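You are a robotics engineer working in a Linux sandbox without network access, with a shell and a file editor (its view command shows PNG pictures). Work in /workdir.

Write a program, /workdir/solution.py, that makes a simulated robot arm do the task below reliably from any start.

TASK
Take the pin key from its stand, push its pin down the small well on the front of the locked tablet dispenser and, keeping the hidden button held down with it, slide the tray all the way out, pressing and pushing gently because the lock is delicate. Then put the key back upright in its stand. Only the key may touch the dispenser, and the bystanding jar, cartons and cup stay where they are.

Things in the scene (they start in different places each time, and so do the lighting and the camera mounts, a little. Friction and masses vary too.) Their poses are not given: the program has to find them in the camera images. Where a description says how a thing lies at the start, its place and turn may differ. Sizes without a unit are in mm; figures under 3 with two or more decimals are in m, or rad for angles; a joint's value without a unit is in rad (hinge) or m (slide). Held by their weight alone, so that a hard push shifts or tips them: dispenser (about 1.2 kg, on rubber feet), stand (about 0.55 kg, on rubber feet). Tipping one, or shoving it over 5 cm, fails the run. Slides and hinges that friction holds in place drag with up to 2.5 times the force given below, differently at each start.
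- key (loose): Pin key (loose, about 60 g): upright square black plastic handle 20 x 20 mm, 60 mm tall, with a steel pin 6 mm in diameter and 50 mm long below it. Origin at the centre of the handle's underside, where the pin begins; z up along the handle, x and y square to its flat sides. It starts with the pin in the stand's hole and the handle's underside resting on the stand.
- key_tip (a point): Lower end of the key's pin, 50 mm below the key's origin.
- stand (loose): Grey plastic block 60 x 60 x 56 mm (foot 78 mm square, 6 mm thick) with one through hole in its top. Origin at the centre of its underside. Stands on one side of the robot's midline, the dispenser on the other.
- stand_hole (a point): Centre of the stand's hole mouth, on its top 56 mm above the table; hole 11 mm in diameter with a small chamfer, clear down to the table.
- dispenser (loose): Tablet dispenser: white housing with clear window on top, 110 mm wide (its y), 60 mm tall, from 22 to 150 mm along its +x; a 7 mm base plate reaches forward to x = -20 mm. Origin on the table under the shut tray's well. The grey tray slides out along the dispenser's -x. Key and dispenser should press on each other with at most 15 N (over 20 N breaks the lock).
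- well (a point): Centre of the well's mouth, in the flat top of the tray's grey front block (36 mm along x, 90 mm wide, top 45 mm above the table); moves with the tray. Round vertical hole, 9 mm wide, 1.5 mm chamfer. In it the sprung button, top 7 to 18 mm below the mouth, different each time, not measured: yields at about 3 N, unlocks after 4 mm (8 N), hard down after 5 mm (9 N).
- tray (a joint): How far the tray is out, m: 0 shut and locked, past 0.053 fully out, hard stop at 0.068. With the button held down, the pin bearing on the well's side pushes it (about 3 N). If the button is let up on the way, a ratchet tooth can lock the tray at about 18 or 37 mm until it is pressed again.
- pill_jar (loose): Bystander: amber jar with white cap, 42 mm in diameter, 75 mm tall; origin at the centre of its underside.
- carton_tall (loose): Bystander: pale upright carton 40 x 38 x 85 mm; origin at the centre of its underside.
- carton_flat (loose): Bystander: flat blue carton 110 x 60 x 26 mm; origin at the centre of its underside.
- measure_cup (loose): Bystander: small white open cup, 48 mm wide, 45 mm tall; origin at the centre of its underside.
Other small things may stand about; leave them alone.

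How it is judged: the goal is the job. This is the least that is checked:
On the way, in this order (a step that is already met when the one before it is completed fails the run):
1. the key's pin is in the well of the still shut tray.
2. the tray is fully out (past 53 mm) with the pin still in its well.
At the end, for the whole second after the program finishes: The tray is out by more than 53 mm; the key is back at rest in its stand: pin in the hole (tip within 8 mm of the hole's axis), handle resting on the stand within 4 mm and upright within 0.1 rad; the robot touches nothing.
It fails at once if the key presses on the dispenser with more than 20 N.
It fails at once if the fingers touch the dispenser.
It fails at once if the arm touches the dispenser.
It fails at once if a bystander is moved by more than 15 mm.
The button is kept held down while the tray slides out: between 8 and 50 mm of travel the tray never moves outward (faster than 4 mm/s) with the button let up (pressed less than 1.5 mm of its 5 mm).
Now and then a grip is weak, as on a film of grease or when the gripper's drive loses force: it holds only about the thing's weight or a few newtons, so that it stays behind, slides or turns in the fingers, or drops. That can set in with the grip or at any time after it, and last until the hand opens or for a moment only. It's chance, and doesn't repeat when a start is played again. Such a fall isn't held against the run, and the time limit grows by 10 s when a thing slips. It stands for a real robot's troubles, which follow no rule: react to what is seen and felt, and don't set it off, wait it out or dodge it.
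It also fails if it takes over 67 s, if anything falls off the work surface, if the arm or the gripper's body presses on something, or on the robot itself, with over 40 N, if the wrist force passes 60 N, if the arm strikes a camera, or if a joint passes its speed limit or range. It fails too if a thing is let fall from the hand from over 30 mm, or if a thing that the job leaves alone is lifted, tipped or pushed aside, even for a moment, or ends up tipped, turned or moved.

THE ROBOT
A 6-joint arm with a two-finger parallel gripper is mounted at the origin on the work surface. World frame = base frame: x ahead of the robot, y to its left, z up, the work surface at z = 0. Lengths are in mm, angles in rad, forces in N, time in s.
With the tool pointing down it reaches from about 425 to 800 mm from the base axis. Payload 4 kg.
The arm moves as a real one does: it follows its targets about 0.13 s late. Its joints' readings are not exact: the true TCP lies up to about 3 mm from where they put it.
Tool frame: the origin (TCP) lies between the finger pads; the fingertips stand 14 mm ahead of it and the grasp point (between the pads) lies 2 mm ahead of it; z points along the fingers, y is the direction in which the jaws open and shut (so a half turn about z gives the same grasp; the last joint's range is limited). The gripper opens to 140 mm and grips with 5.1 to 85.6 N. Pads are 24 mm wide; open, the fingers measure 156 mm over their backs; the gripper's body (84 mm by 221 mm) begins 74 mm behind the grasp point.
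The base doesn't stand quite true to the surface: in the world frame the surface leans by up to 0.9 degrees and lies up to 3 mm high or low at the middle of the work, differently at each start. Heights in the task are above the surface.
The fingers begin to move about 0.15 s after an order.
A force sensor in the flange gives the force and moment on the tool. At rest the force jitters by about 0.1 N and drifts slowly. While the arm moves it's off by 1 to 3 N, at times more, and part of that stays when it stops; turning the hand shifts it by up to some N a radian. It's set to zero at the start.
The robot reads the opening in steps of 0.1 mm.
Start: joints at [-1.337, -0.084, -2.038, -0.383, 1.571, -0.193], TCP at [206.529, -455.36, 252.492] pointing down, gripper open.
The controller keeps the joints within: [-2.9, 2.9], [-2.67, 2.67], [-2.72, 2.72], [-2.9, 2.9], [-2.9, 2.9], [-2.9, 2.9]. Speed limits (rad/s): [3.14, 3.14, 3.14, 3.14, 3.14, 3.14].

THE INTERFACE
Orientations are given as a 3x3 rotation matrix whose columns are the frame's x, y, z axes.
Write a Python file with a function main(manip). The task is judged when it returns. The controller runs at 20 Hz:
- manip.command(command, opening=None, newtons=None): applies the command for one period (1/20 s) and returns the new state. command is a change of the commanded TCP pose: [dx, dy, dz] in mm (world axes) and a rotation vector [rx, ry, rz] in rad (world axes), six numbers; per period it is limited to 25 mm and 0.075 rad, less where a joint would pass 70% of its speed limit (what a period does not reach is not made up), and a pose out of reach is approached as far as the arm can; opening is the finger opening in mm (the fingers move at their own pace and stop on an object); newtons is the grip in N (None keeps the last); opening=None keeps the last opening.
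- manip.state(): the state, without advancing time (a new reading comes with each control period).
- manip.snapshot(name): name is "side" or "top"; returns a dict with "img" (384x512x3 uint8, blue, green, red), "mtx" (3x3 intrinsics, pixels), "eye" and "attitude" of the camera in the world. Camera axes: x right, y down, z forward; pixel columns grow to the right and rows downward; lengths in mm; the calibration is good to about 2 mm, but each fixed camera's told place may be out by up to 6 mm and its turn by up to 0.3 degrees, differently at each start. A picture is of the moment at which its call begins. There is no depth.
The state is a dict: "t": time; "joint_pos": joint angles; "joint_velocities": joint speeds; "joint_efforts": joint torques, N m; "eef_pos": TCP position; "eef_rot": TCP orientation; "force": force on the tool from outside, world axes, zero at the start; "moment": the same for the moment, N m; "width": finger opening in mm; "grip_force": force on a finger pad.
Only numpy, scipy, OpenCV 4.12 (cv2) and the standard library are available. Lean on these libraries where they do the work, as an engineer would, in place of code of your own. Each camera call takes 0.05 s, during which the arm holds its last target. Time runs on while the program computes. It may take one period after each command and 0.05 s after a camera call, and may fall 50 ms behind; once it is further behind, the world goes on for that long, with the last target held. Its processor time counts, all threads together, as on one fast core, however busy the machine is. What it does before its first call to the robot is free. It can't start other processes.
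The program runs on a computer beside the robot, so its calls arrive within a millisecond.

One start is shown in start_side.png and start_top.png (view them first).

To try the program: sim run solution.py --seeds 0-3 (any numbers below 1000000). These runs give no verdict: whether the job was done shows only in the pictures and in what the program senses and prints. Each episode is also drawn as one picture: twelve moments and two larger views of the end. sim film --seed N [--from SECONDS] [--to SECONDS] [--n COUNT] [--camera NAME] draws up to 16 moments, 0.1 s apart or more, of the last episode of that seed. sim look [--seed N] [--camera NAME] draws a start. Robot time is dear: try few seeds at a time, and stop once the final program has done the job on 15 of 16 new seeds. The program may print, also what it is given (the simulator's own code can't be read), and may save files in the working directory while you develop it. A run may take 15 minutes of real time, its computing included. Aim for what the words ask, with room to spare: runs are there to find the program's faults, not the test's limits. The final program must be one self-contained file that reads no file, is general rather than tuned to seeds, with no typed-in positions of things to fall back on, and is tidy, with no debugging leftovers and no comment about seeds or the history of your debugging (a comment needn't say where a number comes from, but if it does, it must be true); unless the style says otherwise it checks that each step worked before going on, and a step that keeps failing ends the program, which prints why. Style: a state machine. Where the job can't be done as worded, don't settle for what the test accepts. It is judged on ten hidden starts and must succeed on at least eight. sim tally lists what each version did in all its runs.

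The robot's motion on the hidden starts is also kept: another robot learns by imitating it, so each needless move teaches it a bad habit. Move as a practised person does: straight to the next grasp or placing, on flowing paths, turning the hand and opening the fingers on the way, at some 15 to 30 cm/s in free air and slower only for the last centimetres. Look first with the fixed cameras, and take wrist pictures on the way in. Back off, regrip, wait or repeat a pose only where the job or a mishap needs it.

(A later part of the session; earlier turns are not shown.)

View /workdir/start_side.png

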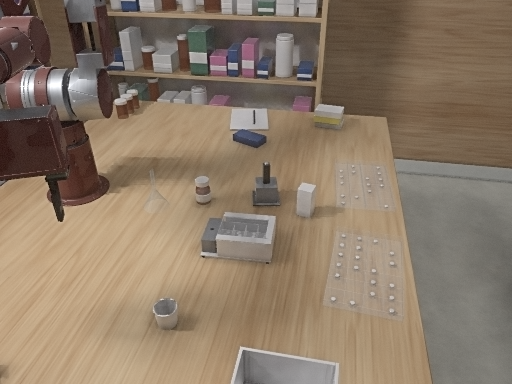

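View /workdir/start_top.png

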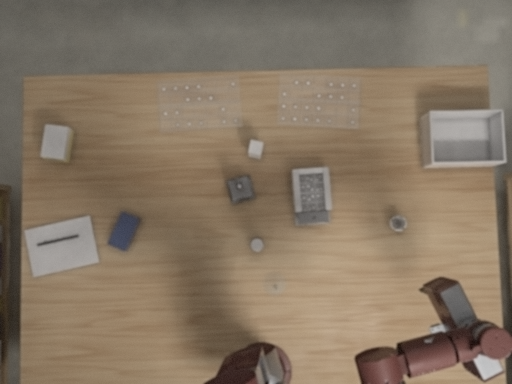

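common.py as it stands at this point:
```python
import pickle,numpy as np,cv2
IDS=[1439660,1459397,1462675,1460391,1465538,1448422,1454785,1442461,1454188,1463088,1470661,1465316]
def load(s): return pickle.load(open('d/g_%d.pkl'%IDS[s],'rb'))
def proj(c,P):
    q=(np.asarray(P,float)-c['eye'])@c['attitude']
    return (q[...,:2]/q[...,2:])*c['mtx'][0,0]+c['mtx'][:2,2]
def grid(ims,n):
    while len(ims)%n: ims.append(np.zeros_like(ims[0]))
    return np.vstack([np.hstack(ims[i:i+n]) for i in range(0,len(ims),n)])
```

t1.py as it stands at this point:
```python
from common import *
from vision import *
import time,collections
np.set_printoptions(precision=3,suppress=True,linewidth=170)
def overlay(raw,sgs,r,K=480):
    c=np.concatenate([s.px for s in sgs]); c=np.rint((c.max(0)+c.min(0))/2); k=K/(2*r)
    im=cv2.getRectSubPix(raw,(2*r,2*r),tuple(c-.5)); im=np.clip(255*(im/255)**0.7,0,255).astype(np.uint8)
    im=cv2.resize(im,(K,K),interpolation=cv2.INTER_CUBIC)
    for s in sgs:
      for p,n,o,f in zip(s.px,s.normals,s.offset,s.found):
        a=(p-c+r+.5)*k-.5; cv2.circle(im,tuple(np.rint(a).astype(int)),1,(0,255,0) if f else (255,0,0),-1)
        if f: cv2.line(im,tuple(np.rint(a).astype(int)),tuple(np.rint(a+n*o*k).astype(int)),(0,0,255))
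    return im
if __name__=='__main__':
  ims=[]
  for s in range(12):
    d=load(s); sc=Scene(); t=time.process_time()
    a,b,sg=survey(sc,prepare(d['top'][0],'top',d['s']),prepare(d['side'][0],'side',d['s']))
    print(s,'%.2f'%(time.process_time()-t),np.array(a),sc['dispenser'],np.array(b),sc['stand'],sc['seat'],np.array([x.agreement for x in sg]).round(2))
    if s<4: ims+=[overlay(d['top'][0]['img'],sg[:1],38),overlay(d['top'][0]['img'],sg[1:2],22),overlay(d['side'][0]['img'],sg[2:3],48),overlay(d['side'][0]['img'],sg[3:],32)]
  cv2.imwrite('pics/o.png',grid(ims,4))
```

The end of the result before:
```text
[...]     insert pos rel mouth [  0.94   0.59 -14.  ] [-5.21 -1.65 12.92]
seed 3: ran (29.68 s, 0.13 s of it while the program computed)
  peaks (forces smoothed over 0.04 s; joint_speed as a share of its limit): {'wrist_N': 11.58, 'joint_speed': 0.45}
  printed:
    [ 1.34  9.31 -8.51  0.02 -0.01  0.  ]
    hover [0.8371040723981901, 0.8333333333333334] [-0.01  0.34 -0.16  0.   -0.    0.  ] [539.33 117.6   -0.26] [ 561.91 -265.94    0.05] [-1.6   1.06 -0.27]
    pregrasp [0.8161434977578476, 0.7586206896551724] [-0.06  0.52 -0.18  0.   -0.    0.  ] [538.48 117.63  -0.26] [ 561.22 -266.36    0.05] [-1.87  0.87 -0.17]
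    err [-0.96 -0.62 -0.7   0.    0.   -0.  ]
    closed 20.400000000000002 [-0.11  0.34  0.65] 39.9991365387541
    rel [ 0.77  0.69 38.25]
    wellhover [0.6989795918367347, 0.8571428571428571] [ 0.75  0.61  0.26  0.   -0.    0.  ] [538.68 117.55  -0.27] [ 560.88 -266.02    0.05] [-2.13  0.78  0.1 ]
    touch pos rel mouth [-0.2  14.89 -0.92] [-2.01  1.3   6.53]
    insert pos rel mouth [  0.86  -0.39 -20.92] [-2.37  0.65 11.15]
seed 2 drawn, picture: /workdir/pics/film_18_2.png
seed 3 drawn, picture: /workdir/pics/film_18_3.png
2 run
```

```bash
cd /workdir; cat > pl.py <<'E'
from common import *
import sys
np.set_printoptions(precision=2,suppress=True,linewidth=170)
log,sh=pickle.load(open('d/e_%d.pkl'%IDS[int(sys.argv[1])],'rb'))
for spec in sys.argv[2:]:
  tag,a,b,c=spec.split(':'); L=[l for l in log if l[0]==tag]
  for t,T,s in L[int(a):int(b) if b else None:int(c)]: print(t,'%.2f'%s['t'],T[:3],s['eef_pos']-T[:3],s['force'],s['moment']*1000,round(s['width'],1),round(s['grip_force'],1))
E
python3 pl.py 2 close:0::1 touch:20::1 insert:15::2;  python3 pl.py 3 insert:50::2 slide:0::4 out:0::2; python3 -c "
from common import *
ims=[]
for sd in (2,3):
  log,sh=pickle.load(open('d/e_%d.pkl'%IDS[sd],'rb'))
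  for tag,n,s,k in sh:
    if n=='side' and tag in('close','lift','wellhover','touch','insert','out'):
      c=proj(k,s['eef_pos']+[0,0,-50]); r=40
      im=cv2.getRectSubPix(k['img'],(2*r,2*r),tuple(np.rint(c)-.5)); im=np.clip(255*(im/255)**0.7,0,255).astype(np.uint8)
      ims.append(cv2.resize(im,(480,480),interpolation=cv2.INTER_CUBIC))
cv2.imwrite('pics/o.png',grid(ims,4))
"
```

View /workdir/pics/o.png

```text
close 4.58 [ 536.12 -168.18   89.1 ] [ 0.5  -1.27  1.63] [-1.13 -1.12  0.91] [-4.91 23.04 19.88] 50.0 0.0
close 4.63 [ 536.12 -168.18   89.1 ] [ 0.43 -1.27  1.52] [-1.07 -1.24  0.46] [ 2.86 22.73 18.52] 50.0 0.0
close 4.68 [ 536.12 -168.18   89.1 ] [ 0.36 -1.25  1.41] [-1.13 -1.53  0.52] [-0.61 21.69 20.45] 50.0 0.0
close 4.73 [ 536.12 -168.18   89.1 ] [ 0.32 -1.24  1.33] [-0.87 -1.19  0.86] [-13.46  17.06  15.38] 45.2 0.0
close 4.78 [ 536.12 -168.18   89.1 ] [ 0.3  -1.24  1.29] [-0.93 -1.24  0.53] [-9.12 30.36 22.44] 36.2 0.0
close 4.83 [ 536.12 -168.18   89.1 ] [ 0.28 -1.23  1.25] [-0.67 -1.25  0.62] [-9.25 37.16 19.78] 25.8 0.0
close 4.88 [ 536.12 -168.18   89.1 ] [ 0.26 -1.26  1.24] [-0.98 -1.34  0.67] [-27.33  22.51  26.48] 19.9 40.0
close 4.93 [ 536.12 -168.18   89.1 ] [ 0.26 -1.26  1.23] [-0.88 -1.51  0.8 ] [-10.08  32.45  36.6 ] 19.9 40.0
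close 4.98 [ 536.12 -168.18   89.1 ] [ 0.26 -1.26  1.23] [-1.15 -1.49  0.28] [-8.83 46.41 20.5 ] 19.9 40.0
close 5.03 [ 536.12 -168.18   89.1 ] [ 0.26 -1.26  1.22] [-1.6  -1.2   0.42] [-0.   43.55 34.01] 19.9 40.0
close 5.08 [ 536.12 -168.18   89.1 ] [ 0.26 -1.27  1.23] [-1.09 -1.47  0.7 ] [-7.35 54.48 20.66] 19.9 40.0
close 5.13 [ 536.12 -168.18   89.1 ] [ 0.27 -1.27  1.23] [-1.18 -1.34  0.77] [-3.4  52.88 29.23] 19.9 40.0
close 5.18 [ 536.12 -168.18   89.1 ] [ 0.27 -1.27  1.23] [-1.17 -1.35  0.7 ] [-1.07 58.22 22.25] 19.9 40.0
close 5.23 [ 536.12 -168.18   89.1 ] [ 0.27 -1.27  1.22] [-1.15 -1.2   0.99] [-0.14 76.22 34.71] 19.9 40.0
touch 11.48 [558.23 266.49 134.87] [ 0.26 -1.25  1.53] [-1.27 -1.65 -0.14] [10.24 23.27 30.72] 19.9 40.0
touch 11.53 [558.23 266.49 134.72] [ 0.25 -1.25  1.52] [-1.32 -1.8  -0.35] [ 1.18 -1.03 23.01] 19.9 40.0
touch 11.58 [558.23 266.49 134.57] [ 0.25 -1.25  1.52] [-0.94 -1.89 -0.71] [-13.92   7.77  32.11] 19.9 40.0
touch 11.63 [558.23 266.49 134.42] [ 0.24 -1.25  1.51] [-1.59 -1.55 -0.43] [-1.43 10.37 29.37] 19.9 40.0
touch 11.68 [558.23 266.49 134.27] [ 0.25 -1.25  1.51] [-1.46 -2.01 -0.46] [ 6.24  6.52 38.01] 19.9 40.0
touch 11.73 [558.23 266.49 134.12] [ 0.24 -1.25  1.51] [-1.24 -1.89 -0.27] [-2.15 11.96 35.54] 19.9 40.0
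touch 11.78 [558.23 266.49 133.97] [ 0.24 -1.25  1.51] [-1.03 -1.71 -0.  ] [ 4.83 10.29 22.95] 19.9 40.0
touch 11.83 [558.23 266.49 133.82] [ 0.23 -1.24  1.5 ] [-1.01 -1.92  0.08] [ 8.99 12.06 21.87] 19.9 40.0
touch 11.88 [558.23 266.49 133.67] [ 0.22 -1.21  1.51] [-1.12 -1.85 -0.13] [-12.93  15.72  35.72] 19.9 40.0
touch 11.93 [558.23 266.49 133.52] [ 0.21 -1.19  1.5 ] [-0.95 -1.51  0.05] [ 7.55 21.04 42.71] 19.9 40.0
touch 11.98 [558.23 266.49 133.37] [ 0.21 -1.19  1.51] [-1.17 -1.65  0.09] [ 8.8  18.54 21.2 ] 19.9 40.0
touch 12.03 [558.23 266.49 133.22] [ 0.21 -1.2   1.5 ] [-0.84 -1.87  0.12] [ 8.62 15.15 32.61] 19.9 40.0
touch 12.08 [558.23 266.49 133.07] [ 0.21 -1.19  1.51] [-1.1  -1.7   0.12] [-5.68 12.12 34.53] 19.9 40.0
touch 12.13 [558.23 266.49 132.92] [ 0.21 -1.19  1.5 ] [-1.1  -1.55 -0.44] [ 4.6  11.92 29.33] 19.9 40.0
touch 12.18 [558.23 266.49 132.77] [ 0.21 -1.19  1.5 ] [-0.98 -1.49 -0.13] [-7.81 13.3  36.93] 19.9 40.0
touch 12.23 [558.23 266.49 132.62] [ 0.21 -1.19  1.5 ] [-0.78 -1.85  0.08] [ 2.46 11.05 31.34] 19.9 40.0
touch 12.28 [558.23 266.49 132.47] [ 0.21 -1.19  1.5 ] [-1.13 -1.75 -0.04] [-1.53 18.64 44.22] 19.9 40.0
touch 12.33 [558.23 266.49 132.32] [ 0.22 -1.18  1.52] [-1.14 -1.7   0.38] [-15.66  67.41  29.77] 19.9 40.0
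touch 12.38 [558.23 266.49 132.17] [ 0.32 -1.15  1.68] [-1.26 -1.76  0.4 ] [-5.05 42.11 32.26] 19.9 40.0
touch 12.43 [558.23 266.49 132.02] [ 0.39 -1.13  1.8 ] [-1.8  -2.06  1.56] [-40.07 149.6   31.24] 19.9 40.0
touch 12.48 [558.23 266.49 131.87] [ 0.48 -1.1   1.93] [-1.59 -1.95  1.8 ] [-34.94 194.65  25.63] 19.9 40.0
touch 12.53 [558.23 266.49 131.72] [ 0.56 -1.07  2.06] [-1.97 -2.05  2.21] [-53.47 253.29  27.72] 19.9 40.0
touch 12.58 [558.23 266.49 131.57] [ 0.63 -1.05  2.18] [-2.25 -2.15  3.1 ] [-87.84 326.02  37.  ] 19.9 40.0
touch 12.63 [558.23 266.49 131.42] [ 0.71 -1.02  2.31] [-2.39 -2.47  3.92] [-110.46  378.86   34.8 ] 19.9 40.0
touch 12.68 [558.23 266.49 131.42] [ 0.78 -0.99  2.28] [-2.83 -2.16  5.02] [-107.37  418.55   27.48] 19.9 40.0
touch 12.73 [558.23 266.49 131.42] [ 0.84 -0.97  2.25] [-3.13 -2.41  5.64] [-158.85  522.49   53.54] 19.9 40.0
touch 12.78 [558.23 266.49 131.42] [ 0.86 -0.96  2.23] [-3.19 -2.38  6.36] [-170.97  589.8    40.55] 19.9 40.0
touch 12.83 [558.23 266.49 131.42] [ 0.86 -0.96  2.22] [-3.27 -2.2   6.64] [-177.93  621.91   41.61] 19.9 40.0
touch 12.88 [558.23 266.49 131.42] [ 0.87 -0.96  2.22] [-3.27 -2.43  6.47] [-183.08  638.19   28.37] 19.9 40.0
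touch 12.93 [558.23 266.49 131.42] [ 0.87 -0.96  2.22] [-3.63 -2.7   6.42] [-189.4   643.94   29.88] 19.9 40.0
touch 12.98 [558.23 266.49 131.42] [ 0.86 -0.96  2.22] [-3.46 -2.5   6.08] [-181.12  619.11   35.55] 19.9 40.0
touch 13.03 [558.23 266.49 131.42] [ 0.87 -0.96  2.22] [-3.08 -2.5   6.26] [-176.54  638.84   47.79] 19.9 40.0
touch 13.08 [558.23 266.49 131.42] [ 0.87 -0.95  2.22] [-3.19 -2.59  6.16] [-187.39  639.93   43.18] 19.9 40.0
touch 13.13 [558.23 266.49 131.42] [ 0.87 -0.96  2.22] [-3.53 -2.3   6.57] [-189.06  634.48   35.09] 19.9 40.0
insert 15.63 [553.98 252.11 133.84] [ 0.23 -1.22  1.77] [-1.57 -0.77  0.1 ] [-10.84   7.2   17.93] 19.9 40.0
insert 15.73 [553.98 252.11 133.34] [ 0.23 -1.23  1.76] [-1.2  -1.24  0.48] [-16.7   16.8   27.89] 19.9 40.0
insert 15.83 [553.98 252.11 132.84] [ 0.23 -1.23  1.75] [-1.35 -1.09  0.12] [-16.53  10.7   30.97] 19.9 40.0
insert 15.93 [553.98 252.11 132.34] [ 0.23 -1.23  1.75] [-1.4  -0.77  0.25] [-12.42   8.24  29.97] 19.9 40.0
insert 16.03 [553.98 252.11 131.84] [ 0.23 -1.23  1.74] [-1.51 -1.28  0.35] [-5.31 20.44 17.01] 19.9 40.0
insert 16.13 [553.98 252.11 131.34] [ 0.22 -1.23  1.74] [-1.53 -1.16 -0.  ] [-11.19   8.38  14.2 ] 19.9 40.0
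insert 16.23 [553.98 252.11 130.84] [ 0.23 -1.23  1.74] [-1.08 -1.43  0.34] [ 5.89 23.22 35.05] 19.9 40.0
insert 16.33 [553.98 252.11 130.34] [ 0.23 -1.23  1.75] [-1.23 -1.06  0.23] [-1.   22.11 29.36] 19.9 40.0
insert 16.43 [553.98 252.11 129.84] [ 0.23 -1.23  1.75] [-1.12 -1.44 -0.1 ] [-22.48   4.32  16.31] 19.9 40.0
insert 16.53 [553.98 252.11 129.34] [ 0.23 -1.23  1.74] [-1.17 -1.3   0.02] [-4.69 14.35 22.96] 19.9 40.0
insert 16.63 [553.98 252.11 128.84] [ 0.22 -1.23  1.74] [-1.65 -0.96  0.2 ] [-5.08  9.37 31.44] 19.9 40.0
insert 16.73 [553.98 252.11 128.34] [ 0.23 -1.23  1.74] [-1.17 -1.59 -0.04] [-10.06  27.06  29.95] 19.9 40.0
insert 16.83 [553.98 252.11 127.84] [ 0.22 -1.23  1.74] [-1.06 -1.5  -0.08] [-9.45 12.67 21.93] 19.9 40.0
insert 16.93 [553.98 252.11 127.34] [ 0.22 -1.23  1.74] [-1.6  -1.78  0.05] [-11.24  -6.8   31.73] 19.9 40.0
insert 17.03 [553.98 252.11 126.84] [ 0.22 -1.23  1.75] [-1.03 -1.83 -0.88] [-8.04  7.11 32.05] 19.9 40.0
insert 17.13 [553.98 252.11 126.34] [ 0.23 -1.23  1.74] [-1.33 -1.55 -0.48] [ 6.44 20.24 33.16] 19.9 40.0
insert 17.23 [553.98 252.11 125.84] [ 0.23 -1.23  1.74] [-1.33 -1.32 -0.4 ] [-7.44 -2.52 39.8 ] 19.9 40.0
insert 17.33 [553.98 252.11 125.34] [ 0.22 -1.23  1.74] [-1.6  -1.12 -0.41] [-6.09  3.67 31.24] 19.9 40.0
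insert 17.43 [553.98 252.11 124.84] [ 0.22 -1.23  1.75] [-1.56 -1.62 -0.28] [ 3.49 13.3  29.4 ] 19.9 40.0
insert 17.53 [553.98 252.11 124.34] [ 0.22 -1.23  1.74] [-1.19 -1.41 -0.65] [-5.36 12.32 31.43] 19.9 40.0
insert 17.63 [553.98 252.11 123.84] [ 0.23 -1.23  1.75] [-1.39 -1.74 -0.33] [-0.63 12.3  25.23] 19.9 40.0
insert 17.73 [553.98 252.11 123.34] [ 0.49 -1.14  2.14] [-2.09 -1.81  1.89] [-56.93 217.2   33.9 ] 19.9 40.0
insert 17.83 [553.98 252.11 122.84] [ 0.7  -1.08  2.47] [-2.2  -1.53  2.75] [-89.88 281.66  37.17] 19.9 40.0
insert 17.93 [553.98 252.11 122.34] [ 0.68 -1.09  2.42] [-2.38 -1.77  3.44] [-64.18 236.52  33.21] 19.9 40.0
insert 18.03 [553.98 252.11 121.84] [ 0.68 -1.09  2.4 ] [-2.19 -1.97  4.2 ] [-66.43 221.44  27.99] 19.9 40.0
insert 18.13 [553.98 252.11 121.34] [ 0.68 -1.08  2.39] [-2.03 -1.45  4.57] [-59.02 219.74  37.58] 19.9 40.0
insert 18.23 [553.98 252.11 120.84] [ 0.68 -1.09  2.38] [-1.75 -1.58  5.45] [-44.46 217.15  31.6 ] 19.9 40.0
insert 18.33 [553.98 252.11 120.34] [ 0.67 -1.09  2.37] [-1.96 -1.3   5.77] [-50.03 222.89  13.2 ] 19.9 40.0
insert 18.43 [553.98 252.11 119.84] [ 0.7  -1.07  2.41] [-2.18 -1.41  6.7 ] [-67.88 278.28  38.15] 19.9 40.0
insert 18.53 [553.98 252.11 119.34] [ 0.74 -1.06  2.48] [-2.56 -1.53  6.44] [-88.21 377.86  39.42] 19.9 40.0
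insert 18.63 [553.98 252.11 118.84] [ 0.77 -1.03  2.55] [-2.7  -1.48  7.  ] [-125.03  467.59   32.8 ] 19.9 40.0
insert 18.73 [553.98 252.11 118.34] [ 0.8  -1.02  2.63] [-2.92 -1.62  7.52] [-132.63  548.29   46.81] 19.9 40.0
insert 18.83 [553.98 252.11 117.84] [ 0.84 -1.01  2.7 ] [-3.18 -1.87  8.31] [-155.18  648.25   33.73] 19.9 40.0
insert 18.93 [553.98 252.11 117.34] [ 0.92 -0.98  2.84] [-4.09 -2.08  9.89] [-220.1   855.33   38.75] 19.9 40.0
insert 19.03 [553.98 252.11 117.34] [ 1.06 -0.91  2.74] [-5.83 -2.33 11.97] [-367.21 1327.44   43.17] 19.9 40.1
insert 19.13 [553.98 252.11 117.34] [ 1.1  -0.9   2.71] [-6.24 -2.3  12.23] [-405.61 1449.28   43.93] 19.9 40.1
insert 19.23 [553.98 252.11 117.34] [ 1.1  -0.9   2.72] [-6.12 -2.65 12.2 ] [-417.91 1473.53   36.24] 19.9 40.1
insert 19.33 [553.98 252.11 117.34] [ 1.1  -0.89  2.72] [-6.21 -2.6  12.17] [-404.92 1478.4    36.78] 19.9 40.1
insert 19.43 [553.98 252.11 117.34] [ 1.1  -0.9   2.71] [-6.34 -2.55 12.37] [-394.74 1476.83   55.95] 19.9 40.1
insert 17.58 [ 560.35 -256.69  114.01] [-1.35 -8.91  9.24] [ 0.21 -0.55 -0.85] [33.24 30.87  2.47] 20.4 40.0
insert 17.68 [ 560.35 -256.69  113.51] [-1.35 -8.91  9.25] [ 0.51 -0.52 -0.28] [21.7  35.87  0.29] 20.4 40.0
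insert 17.78 [ 560.35 -256.69  113.01] [-1.36 -8.91  9.24] [ 0.49 -0.4  -0.73] [19.11 19.93  1.62] 20.4 40.0
insert 17.88 [ 560.35 -256.69  112.51] [-1.35 -8.91  9.25] [ 0.6  -0.52 -0.99] [15.58 16.03 -5.61] 20.4 40.0
insert 17.98 [ 560.35 -256.69  112.01] [-1.35 -8.91  9.25] [ 0.41 -0.68 -0.76] [31.35 24.76  1.39] 20.4 40.0
insert 18.08 [ 560.35 -256.69  111.51] [-1.35 -8.91  9.25] [ 0.52 -0.66 -0.53] [22.88 28.4   6.1 ] 20.4 40.0
insert 18.18 [ 560.35 -256.69  111.01] [-1.35 -8.91  9.25] [ 0.66 -1.16 -0.74] [21.38 32.55 20.32] 20.4 40.0
insert 18.28 [ 560.35 -256.69  110.51] [-1.35 -8.91  9.25] [ 0.7  -0.88 -0.6 ] [17.31 22.42  4.71] 20.4 40.0
insert 18.38 [ 560.35 -256.69  110.01] [-1.35 -8.91  9.24] [ 0.98 -1.23 -0.39] [10.6   9.21 19.11] 20.4 40.0
insert 18.48 [ 560.35 -256.69  109.51] [-1.35 -8.91  9.25] [ 0.85 -0.83 -0.83] [ 4.11 20.45  7.75] 20.4 40.0
insert 18.58 [ 560.35 -256.69  109.01] [-1.35 -8.91  9.25] [ 0.87 -1.26 -1.06] [20.68 27.03 10.89] 20.4 40.0
insert 18.68 [ 560.35 -256.69  108.51] [-1.35 -8.91  9.24] [ 0.63 -0.68 -0.91] [26.09 22.22 10.34] 20.4 40.0
insert 18.78 [ 560.35 -256.69  108.01] [-1.35 -8.91  9.25] [ 0.68 -0.78 -1.04] [19.61 27.64  8.61] 20.4 40.0
insert 18.88 [ 560.35 -256.69  107.51] [-1.35 -8.91  9.25] [ 0.87 -0.5  -1.06] [18.56 30.82 17.81] 20.4 40.0
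insert 18.98 [ 560.35 -256.69  107.01] [-1.36 -8.91  9.24] [ 0.43 -0.51 -0.56] [32.64 34.69 -5.19] 20.4 40.0
insert 19.08 [ 560.35 -256.69  106.51] [-1.36 -8.92  9.25] [ 0.45 -0.87 -0.71] [25.17 26.28  3.06] 20.4 40.0
insert 19.18 [ 560.35 -256.69  106.01] [-1.35 -8.91  9.25] [ 0.13 -1.09 -0.68] [ 9.94 36.78 10.94] 20.4 40.0
insert 19.28 [ 560.35 -256.69  105.51] [-1.36 -8.91  9.24] [ 0.18 -0.91 -0.43] [11.11 45.11  1.92] 20.4 40.0
insert 19.38 [ 560.35 -256.69  105.01] [-1.11 -9.11  9.67] [-0.2  -0.79  1.48] [ 69.6  161.95  18.3 ] 20.4 40.0
insert 19.48 [ 560.35 -256.69  104.51] [-0.93 -9.25 10.01] [-0.49 -0.63  2.34] [123.94 248.12  -8.14] 20.4 40.0
insert 19.58 [ 560.35 -256.69  104.01] [-0.97 -9.2   9.93] [-0.27 -0.47  2.71] [ 97.41 212.35  16.49] 20.4 40.0
insert 19.68 [ 560.35 -256.69  103.51] [-0.96 -9.21  9.92] [-0.18 -0.33  3.85] [103.72 211.91   4.84] 20.4 40.0
insert 19.78 [ 560.35 -256.69  103.01] [-0.96 -9.2   9.9 ] [-0.04 -0.89  4.04] [ 99.98 207.2    4.83] 20.4 40.0
insert 19.88 [ 560.35 -256.69  102.51] [-0.96 -9.2   9.89] [-0.03 -0.31  4.57] [ 97.08 198.1    9.04] 20.4 40.0
insert 19.98 [ 560.35 -256.69  102.01] [-0.96 -9.19  9.88] [-0.35  0.01  5.44] [105.46 179.78  10.67] 20.4 40.0
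insert 20.08 [ 560.35 -256.69  101.51] [-0.95 -9.19  9.89] [-0.45  0.01  5.95] [112.33 198.86   1.21] 20.4 40.0
insert 20.18 [ 560.35 -256.69  101.01] [-0.89 -9.25 10.01] [-0.57 -0.67  6.05] [116.68 272.63  11.08] 20.4 40.0
insert 20.28 [ 560.35 -256.69  100.51] [-0.84 -9.3  10.11] [-0.64 -0.3   6.39] [139.09 320.84   5.97] 20.4 40.0
insert 20.38 [ 560.35 -256.69  100.01] [-0.79 -9.35 10.21] [-1.21 -0.1   6.54] [159.85 363.24   4.18] 20.4 40.0
insert 20.48 [ 560.35 -256.69   99.51] [-0.74 -9.4  10.32] [-1.49 -0.08  7.19] [186.09 427.52  -0.6 ] 20.4 40.0
insert 20.58 [ 560.35 -256.69   99.01] [-0.68 -9.45 10.43] [-1.28  0.14  8.24] [225.19 484.05  17.33] 20.4 40.0
insert 20.68 [ 560.35 -256.69   99.01] [-0.5  -9.63 10.36] [-2.07  0.15  9.46] [304.89 696.43  12.06] 20.4 40.0
insert 20.78 [ 560.35 -256.69   99.01] [-0.45 -9.68 10.34] [-2.42  0.02  9.87] [326.13 774.7    0.72] 20.4 40.0
insert 20.88 [ 560.35 -256.69   99.01] [-0.45 -9.7  10.35] [-2.31  0.71  9.65] [324.65 776.95  10.18] 20.4 40.0
insert 20.98 [ 560.35 -256.69   99.01] [-0.45 -9.69 10.34] [-2.35  0.43  9.89] [334.73 758.08   8.03] 20.4 40.0
insert 21.08 [ 560.35 -256.69   99.01] [-0.44 -9.69 10.34] [-2.6   0.45  9.84] [326.4  782.26  12.01] 20.4 40.0
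slide 21.18 [ 560.35 -256.69   99.01] [-0.45 -9.7  10.34] [-2.53  0.51  9.42] [331.69 782.8   22.18] 20.4 40.0
slide 21.38 [ 559.35 -256.74   99.  ] [ 0.48 -9.59 10.31] [-2.04  0.29 10.76] [301.87 720.76   9.26] 20.4 40.0
slide 21.58 [ 557.06 -256.86   98.99] [ 1.95 -9.1  10.34] [ 0.71  0.1  10.22] [264.38 -64.6    2.96] 20.4 40.0
slide 21.78 [ 554.66 -256.98   98.97] [ 2.56 -8.56 10.39] [ 3.77 -0.29  7.38] [ 131.77 -965.24   11.02] 20.4 40.0
slide 21.98 [ 552.26 -257.11   98.95] [ 2.83 -8.3  10.45] [ 4.59 -0.63  6.56] [   73.65 -1165.32     7.42] 20.4 40.0
slide 22.18 [ 549.87 -257.23   98.93] [ 2.82 -8.29 10.43] [ 4.64 -0.58  6.53] [   64.48 -1170.5     23.8 ] 20.4 40.0
slide 22.38 [ 547.47 -257.35   98.91] [ 2.8  -8.29 10.41] [ 4.23 -0.07  6.4 ] [   74.86 -1166.22     4.95] 20.4 40.0
slide 22.58 [ 545.07 -257.47   98.89] [ 2.79 -8.29 10.4 ] [ 4.76 -0.65  6.35] [   64.64 -1166.37    16.74] 20.4 40.0
slide 22.78 [ 542.68 -257.6    98.87] [ 2.79 -8.3  10.41] [ 5.16 -0.37  6.22] [   94.07 -1149.58     9.75] 20.4 40.0
slide 22.98 [ 540.28 -257.72   98.85] [ 2.79 -8.3  10.41] [ 5.44 -0.08  6.07] [   77.3  -1176.64    17.79] 20.4 40.0
slide 23.18 [ 537.88 -257.84   98.84] [ 2.79 -8.31 10.42] [ 5.04 -0.21  6.8 ] [   93.59 -1168.73    20.3 ] 20.4 40.0
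slide 23.38 [ 535.49 -257.96   98.82] [ 2.81 -8.31 10.43] [ 5.23 -0.53  5.98] [   66.43 -1176.05     9.1 ] 20.4 40.0
slide 23.58 [ 533.09 -258.09   98.8 ] [ 2.8  -8.31 10.44] [ 4.8  -0.64  5.54] [   76.62 -1158.01    17.09] 20.4 40.0
slide 23.78 [ 530.69 -258.21   98.78] [ 2.81 -8.32 10.45] [ 4.58 -0.15  5.74] [   94.5  -1159.58    16.  ] 20.4 40.0
slide 23.98 [ 528.3  -258.33   98.76] [ 2.82 -8.33 10.47] [ 4.8  -0.48  6.08] [   87.8  -1159.27    10.96] 20.4 40.0
slide 24.18 [ 525.9  -258.45   98.74] [ 2.83 -8.33 10.48] [ 4.5  -0.1   5.65] [   97.37 -1160.16    11.02] 20.4 40.0
slide 24.38 [ 523.5  -258.58   98.72] [ 2.83 -8.33 10.49] [4.64 0.37 5.9 ] [  113.03 -1169.48    11.92] 20.4 40.0
slide 24.58 [ 521.11 -258.7    98.7 ] [ 2.83 -8.34 10.49] [ 4.75 -0.24  5.96] [   88.55 -1151.3     10.78] 20.4 40.0
slide 24.78 [ 518.71 -258.82   98.69] [ 2.93 -8.29 10.57] [ 4.46 -0.19  6.05] [  150.92 -1157.89    17.14] 20.4 40.1
slide 24.98 [ 516.31 -258.95   98.67] [ 2.93 -8.29 10.57] [4.58 0.45 5.42] [  154.68 -1169.82     4.93] 20.4 40.1
slide 25.18 [ 513.92 -259.07   98.65] [ 2.93 -8.29 10.57] [5.22 0.11 6.32] [  157.84 -1168.23    12.84] 20.4 40.1
slide 25.38 [ 511.52 -259.19   98.63] [ 2.94 -8.3  10.58] [5.11 0.05 5.78] [  157.32 -1167.69     8.74] 20.4 40.1
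slide 25.58 [ 509.12 -259.31   98.61] [ 2.94 -8.3  10.59] [4.55 0.05 5.6 ] [  154.84 -1162.42    30.57] 20.4 40.1
slide 25.78 [ 506.72 -259.44   98.59] [ 2.94 -8.3  10.6 ] [4.77 0.13 6.22] [  164.97 -1171.94    19.36] 20.4 40.1
slide 25.98 [ 504.33 -259.56   98.57] [ 2.95 -8.31 10.61] [ 4.9  -0.38  5.1 ] [  158.23 -1165.      20.24] 20.4 40.1
slide 26.18 [ 501.93 -259.68   98.56] [ 2.95 -8.32 10.61] [5.15 0.28 5.74] [  179.58 -1173.05     8.77] 20.4 40.1
slide 26.38 [ 499.53 -259.8    98.54] [ 2.96 -8.33 10.63] [ 5.1  -0.23  5.53] [  161.21 -1165.76    13.43] 20.4 40.1
slide 26.58 [ 497.14 -259.93   98.52] [ 2.96 -8.33 10.63] [ 4.39 -0.01  5.86] [  171.37 -1165.35     6.79] 20.4 40.1
slide 26.78 [ 496.54 -259.96   98.51] [ 1.64 -8.41 10.62] [4.85 0.23 5.59] [  178.85 -1136.38     5.6 ] 20.4 40.1
out 27.03 [ 496.54 -259.96   98.57] [ 1.48 -8.42 10.56] [ 4.77 -0.24  5.57] [  168.29 -1147.2     13.8 ] 20.4 40.0
out 27.13 [ 496.54 -259.96   99.8 ] [ 1.47 -8.42  9.42] [ 4.42 -0.49  5.41] [  168.41 -1129.55    10.65] 20.4 40.0
out 27.23 [ 496.54 -259.96  103.67] [ 1.25 -8.32  6.37] [ 4.79 -0.7   4.39] [   78.91 -1193.1     19.06] 20.4 40.1
out 27.33 [ 496.54 -259.96  110.69] [ 0.05 -7.6   1.28] [ 4.81 -0.53  1.34] [  109.47 -1239.21     6.56] 20.3 40.0
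out 27.43 [ 496.54 -259.96  120.53] [-1.85 -7.15 -4.17] [ 3.92 -0.93 -4.51] [  -72.   -1160.06    -4.48] 20.3 40.0
out 27.53 [ 496.54 -259.96  132.29] [-2.18 -7.74 -6.48] [ 2.64 -0.65 -3.17] [  87.06 -685.32    6.16] 20.3 40.0
out 27.63 [ 496.54 -259.96  144.73] [-3.16 -8.58 -7.95] [ 0.91 -1.43 -2.8 ] [-13.62  30.9    2.48] 20.3 40.0
out 27.73 [ 496.54 -259.96  156.5 ] [-3.01 -8.52 -7.4 ] [ 0.77 -0.81 -1.31] [ 39.22 -14.22   3.16] 20.3 40.0
out 27.83 [ 496.54 -259.96  166.33] [-2.85 -8.74 -5.13] [ 0.64 -0.8  -1.51] [17.77 15.37 14.56] 20.3 40.0
out 27.93 [ 496.54 -259.96  173.35] [-2.79 -8.82 -1.81] [ 1.68 -0.47 -1.99] [ 8.91 17.04 15.32] 20.3 40.0
out 28.03 [ 496.54 -259.96  177.23] [-2.52 -8.94  2.18] [-0.05 -0.1  -1.89] [50.94 21.14 20.26] 20.3 40.0
out 28.13 [ 496.54 -259.96  178.46] [-2.1  -9.11  5.83] [ 0.59 -0.65 -1.72] [38.23 27.02 -0.63] 20.3 40.0
out 28.23 [ 496.54 -259.96  178.51] [-2.01 -9.03  7.49] [ 0.36 -1.15 -1.87] [23.06 20.75 -2.32] 20.3 40.0
```

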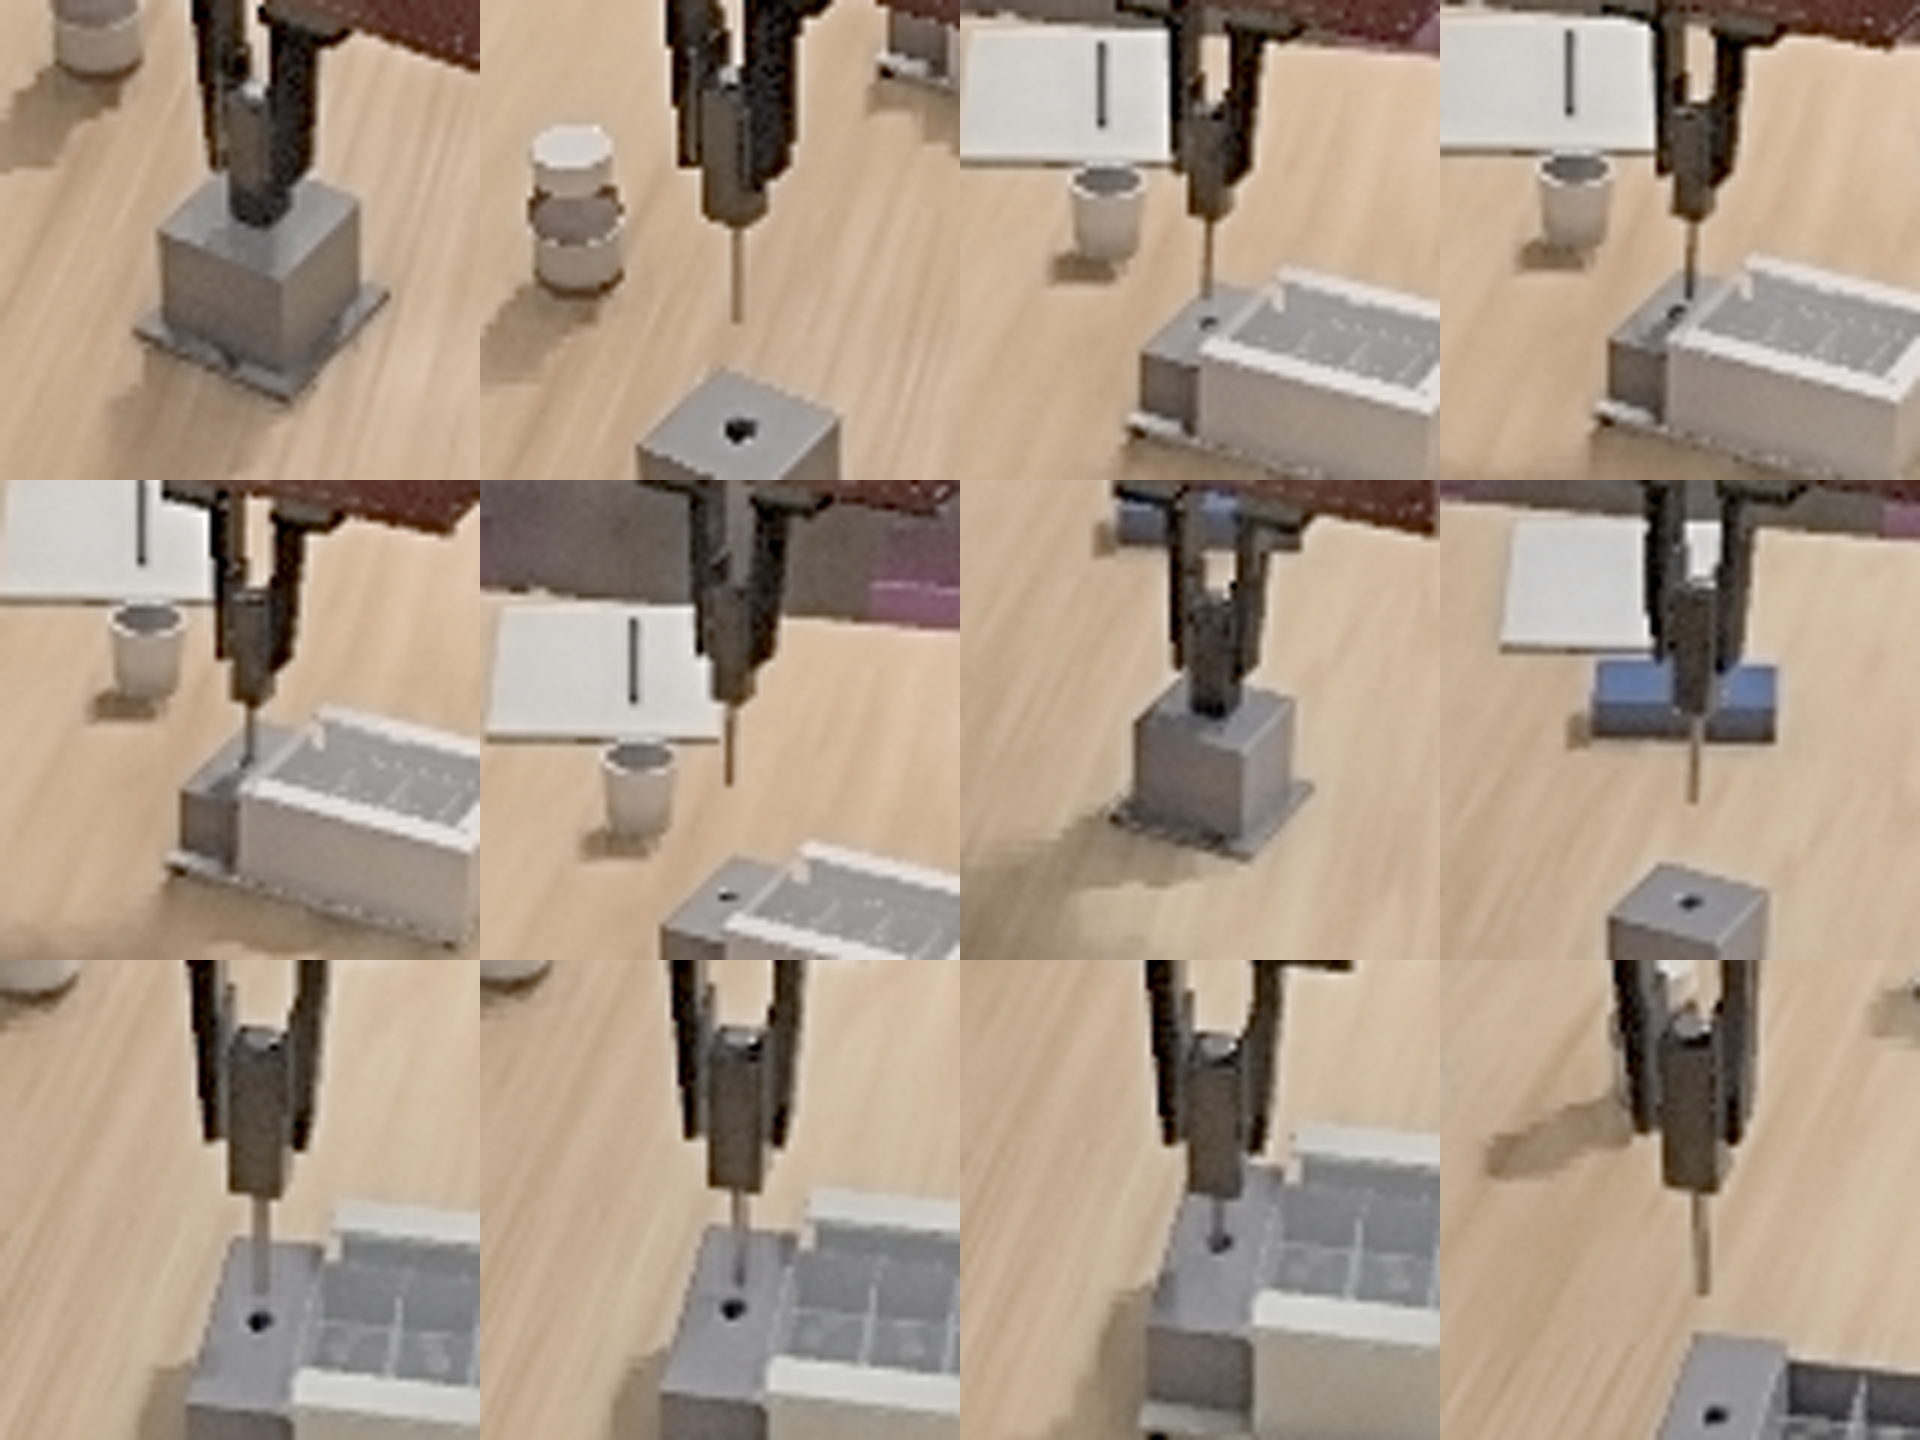

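```bash
cd /workdir; python3 pl.py 3 start:0::3 moving:0::3 | cut -c1-70; cat > t3.py <<'E'
from t1 import *
for sd in (2,3):
  log,sh=pickle.load(open('d/e_%d.pkl'%IDS[sd],'rb')); sc=Scene()
  P=[(t,prepare(k,n,s)) for t,n,s,k in sh]
  print(sh[0][2]['eef_pos'],log[0][2]['eef_pos'])
  survey(sc,P[0][1],P[1][1])
  for i in (4,6,2):
    sc.loosen('arm',[3,3,3,0,0,0] if i==2 else [0]*6)
    print(P[i][0],sc.fit([sight_hand(sc,P[j][1],5) for j in (i,i+1)]),sc['arm'],P[i][1]['state']['joint_velocities'])
E
python3 t3.py
```

```text
start 0.28 [ 205.57 -450.62  244.45] [-0.1   0.09 -0.2 ] [-0.5   0.   
start 0.43 [ 208.1  -449.7   244.09] [-2.47 -0.88  0.28] [-0.94  0.25 
start 0.58 [ 218.03 -445.91  242.66] [-7.78 -5.92  5.53] [-1.49 -0.11 
start 0.73 [ 238.36 -437.39  239.72] [-15.57 -10.92   9.61] [-1.22 -0.
start 0.88 [ 269.84 -422.02  235.07] [-24.38 -17.09  11.8 ] [-0.97  0.
start 1.03 [ 311.1  -397.48  228.73] [-32.24 -24.64  13.06] [-1.48 -0.
start 1.18 [ 358.83 -361.73  220.92] [-37.28 -33.9   14.28] [-0.34 -2.
start 1.33 [ 408.35 -313.83  211.99] [-38.54 -43.83  15.17] [-0.24 -2.
start 1.48 [ 454.46 -254.77  202.38] [-35.63 -52.89  15.68] [ 1.49 -1.
start 1.63 [ 492.62 -187.7   192.6 ] [-29.94 -60.41  15.9 ] [-0.27 -2.
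start 1.78 [ 520.06 -117.56  183.16] [-22.68 -64.76  15.53] [ 1.2  -1.
start 1.93 [536.4  -50.08 174.56] [-14.47 -62.93  14.42] [ 1.45 -3.05 
start 2.08 [543.43   9.42 167.21] [ -7.2  -56.34  13.36] [-0.43 -0.29 
start 2.23 [544.34  57.   161.42] [ -2.57 -46.57  11.98] [ 1.18 -1.39 
moving 2.38 [543.87  69.8  159.87] [ -2.29 -23.58   8.68] [-0.37  0.9 
moving 2.53 [541.73  98.73 156.36] [ -0.2  -30.22  10.31] [ 0.1  -0.95
moving 2.68 [539.93 114.34 154.47] [ -0.9  -20.75   8.66] [ 0.5  -0.76
moving 2.83 [539.21 119.67 153.82] [ -1.61 -12.75   7.95] [ 0.43 -0.89
moving 2.98 [539.16 120.07 153.78] [-1.49 -9.5   8.32] [ 0.5  -1.75 -0
moving 3.13 [539.16 120.07 153.78] [-1.35 -9.35  8.49] [ 0.44 -1.85 -1
[ 206.313 -454.146  251.349] [ 206.306 -454.176  251.392]
hover [0.7155555555555555, 0.8333333333333334] [ 0.547  1.063  0.083 -0.    -0.     0.001] [ 0.001 -0.     0.001 -0.     0.001  0.   ]
pregrasp [0.7256637168141593, 0.8064516129032258] [0.558 1.152 0.038 0.001 0.    0.001] [-0.     0.001 -0.005 -0.    -0.    -0.001]
moving [0.6929824561403509, 0.8] [0.143 0.865 0.184 0.001 0.001 0.002] [ 0.402  0.187  0.056 -0.132  0.007  0.755]
[ 205.53  -450.641  244.453] [ 205.473 -450.532  244.249]
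hover [0.8371040723981901, 0.8333333333333334] [-0.007  0.336 -0.158  0.    -0.002  0.   ] [ 0.002 -0.001  0.001 -0.001 -0.     0.001]
pregrasp [0.8161434977578476, 0.7586206896551724] [-0.061  0.516 -0.184  0.001 -0.003  0.   ] [-0.    -0.    -0.005 -0.     0.     0.001]
moving [0.8272727272727273, 0.7931034482758621] [ 0.627  0.052 -0.048  0.001 -0.003  0.   ] [ 0.646  0.158  0.033 -0.115 -0.013  0.945]
```

```bash
cd /workdir; cat > t4.py <<'E'
from common import *
np.set_printoptions(precision=3,suppress=True,linewidth=170)
D=[]
for sd in (2,3):
  log,sh=pickle.load(open('d/e_%d.pkl'%IDS[sd],'rb'))
  T=[];Y=[];tg=[]
  for i,(t,a,s) in enumerate(log):
    if i:
      for k in range(round((s['t']-log[i-1][2]['t'])/.05)-1): T.append(T[-1]);Y.append(np.full(3,np.nan));tg.append('x')
    T.append(a[:3]);Y.append(s['eef_pos']);tg.append(t)
  T=np.array(T);Y=np.array(Y); off=[s['eef_pos']-a[:3] for t,a,s in log if t=='close'][-1]
  for k in range(8,len(T)):
    if tg[k] in('moving','hover','lift','carry','wellhover','up'): D.append((T[k-7:k+1][::-1]-T[k],Y[k]-off-T[k],tg[k]))
A=np.concatenate([d[0][1:].T for d in D]);b=np.concatenate([d[1] for d in D])
for n in (3,4,5,7):
  h=np.linalg.lstsq(A[:,:n],b,rcond=None)[0]; print(1-h.sum(),h,np.std(A[:,:n]@h-b))
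h=np.array([.25,.25,.2,.1,0,0,0]);print(np.std(A@h-b))
h=np.linalg.lstsq(A[:,:5],b,rcond=None)[0]
for d in D[:130:3]: print(d[2],d[1],d[1]-h@d[0][1:6])
E
python3 t4.py
```

```text
-0.13255791725160782 [0.331 0.338 0.464] 0.5368249972334538
-0.11309291308148306 [0.264 0.457 0.347 0.045] 0.535982603815536
-0.09508654058613941 [ 0.21   0.525  0.276  0.108 -0.025] 0.5356283815777921
-0.11720266830069992 [ 0.295  0.394  0.406 -0.034  0.113 -0.064  0.008] 0.5344012489491525
2.583195708900145
moving [-5.438 -7.713  0.467] [-0.809  0.644 -1.477]
moving [ -6.339 -12.664   2.666] [ 0.36   0.222 -0.277]
moving [-3.854 -7.263  0.788] [-0.543 -0.492 -0.734]
moving [-1.42  -2.602  0.045] [-0.392 -0.44  -0.438]
moving [-0.3   -0.55  -0.089] [-0.243 -0.429 -0.116]
moving [-0.137 -0.358 -0.015] [-0.137 -0.359 -0.015]
hover [-0.032 -0.141  0.147] [-0.045 -0.152 -0.009]
hover [1.246 0.035 6.462] [ 0.727 -0.37   0.423]
hover [ 2.381  1.208 15.33 ] [1.084 0.2   0.263]
hover [ 2.037  1.561 17.258] [ 0.544  0.4   -0.092]
hover [ 0.791  1.372 10.49 ] [-0.138  0.649 -0.303]
hover [-0.417  0.869  1.289] [-0.578  0.744 -0.581]
hover [0.403 0.121 0.514] [0.404 0.122 0.523]
hover [0.343 0.03  0.494] [0.343 0.03  0.494]
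lift [-0.003  0.005 -2.796] [-0.003  0.005  0.011]
lift [ -1.877   0.931 -14.183] [-1.877  0.931 -1.776]
lift [ -0.939   0.446 -21.674] [-0.939  0.446 -0.619]
lift [ -0.6     0.3   -23.936] [-0.6    0.3   -0.911]
lift [ -0.007   0.024 -17.829] [-0.007  0.024 -0.631]
lift [ 0.22  -0.089 -7.295] [ 0.22  -0.089 -0.253]
lift [-0.067  0.03  -0.904] [-0.067  0.03  -0.44 ]
carry [-0.746 -0.16  -1.011] [-0.544  0.308 -1.011]
carry [-2.493 -5.224 -0.479] [-0.326 -0.111 -0.476]
carry [ -5.22  -13.516   0.512] [0.228 0.179 0.519]
carry [ -8.084 -23.204   0.085] [0.254 0.795 0.097]
carry [ -9.123 -33.309   0.006] [0.246 0.842 0.022]
carry [ -7.676 -41.806  -0.043] [ 0.145  0.6   -0.023]
carry [ -3.955 -46.863  -0.109] [ 0.062  0.336 -0.087]
carry [  0.768 -47.335  -0.2  ] [-0.001  0.146 -0.179]
carry [  4.775 -43.018  -0.316] [-0.072  0.064 -0.297]
carry [  6.673 -34.676  -0.435] [-0.179  0.124 -0.419]
carry [  6.033 -23.885  -0.541] [-0.327  0.305 -0.53 ]
carry [  3.559 -12.696  -0.616] [-0.501  0.564 -0.61 ]
carry [ 1.243 -4.471 -0.403] [-0.184 -0.108 -0.401]
carry [ 0.207 -0.844 -0.052] [ 0.123 -0.59  -0.224]
carry [ 0.555 -0.594  6.18 ] [ 0.559 -0.503 -0.095]
carry [ 1.041 -0.36  14.512] [ 1.05  -0.152  0.406]
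carry [-0.073 -0.549 12.563] [-0.065 -0.355 -0.608]
carry [-0.76  -0.66   3.625] [-0.757 -0.593 -0.951]
carry [-0.168 -0.203 -0.003] [-0.167 -0.201 -0.085]
carry [0.37  0.125 0.593] [0.37  0.125 0.593]
wellhover [-0.072 -0.438  0.615] [0.149 0.153 0.302]
wellhover [-1.95  -4.01   1.573] [-0.362  0.226 -0.668]
wellhover [-2.159 -5.286  2.58 ] [-0.109  0.181 -0.313]
```

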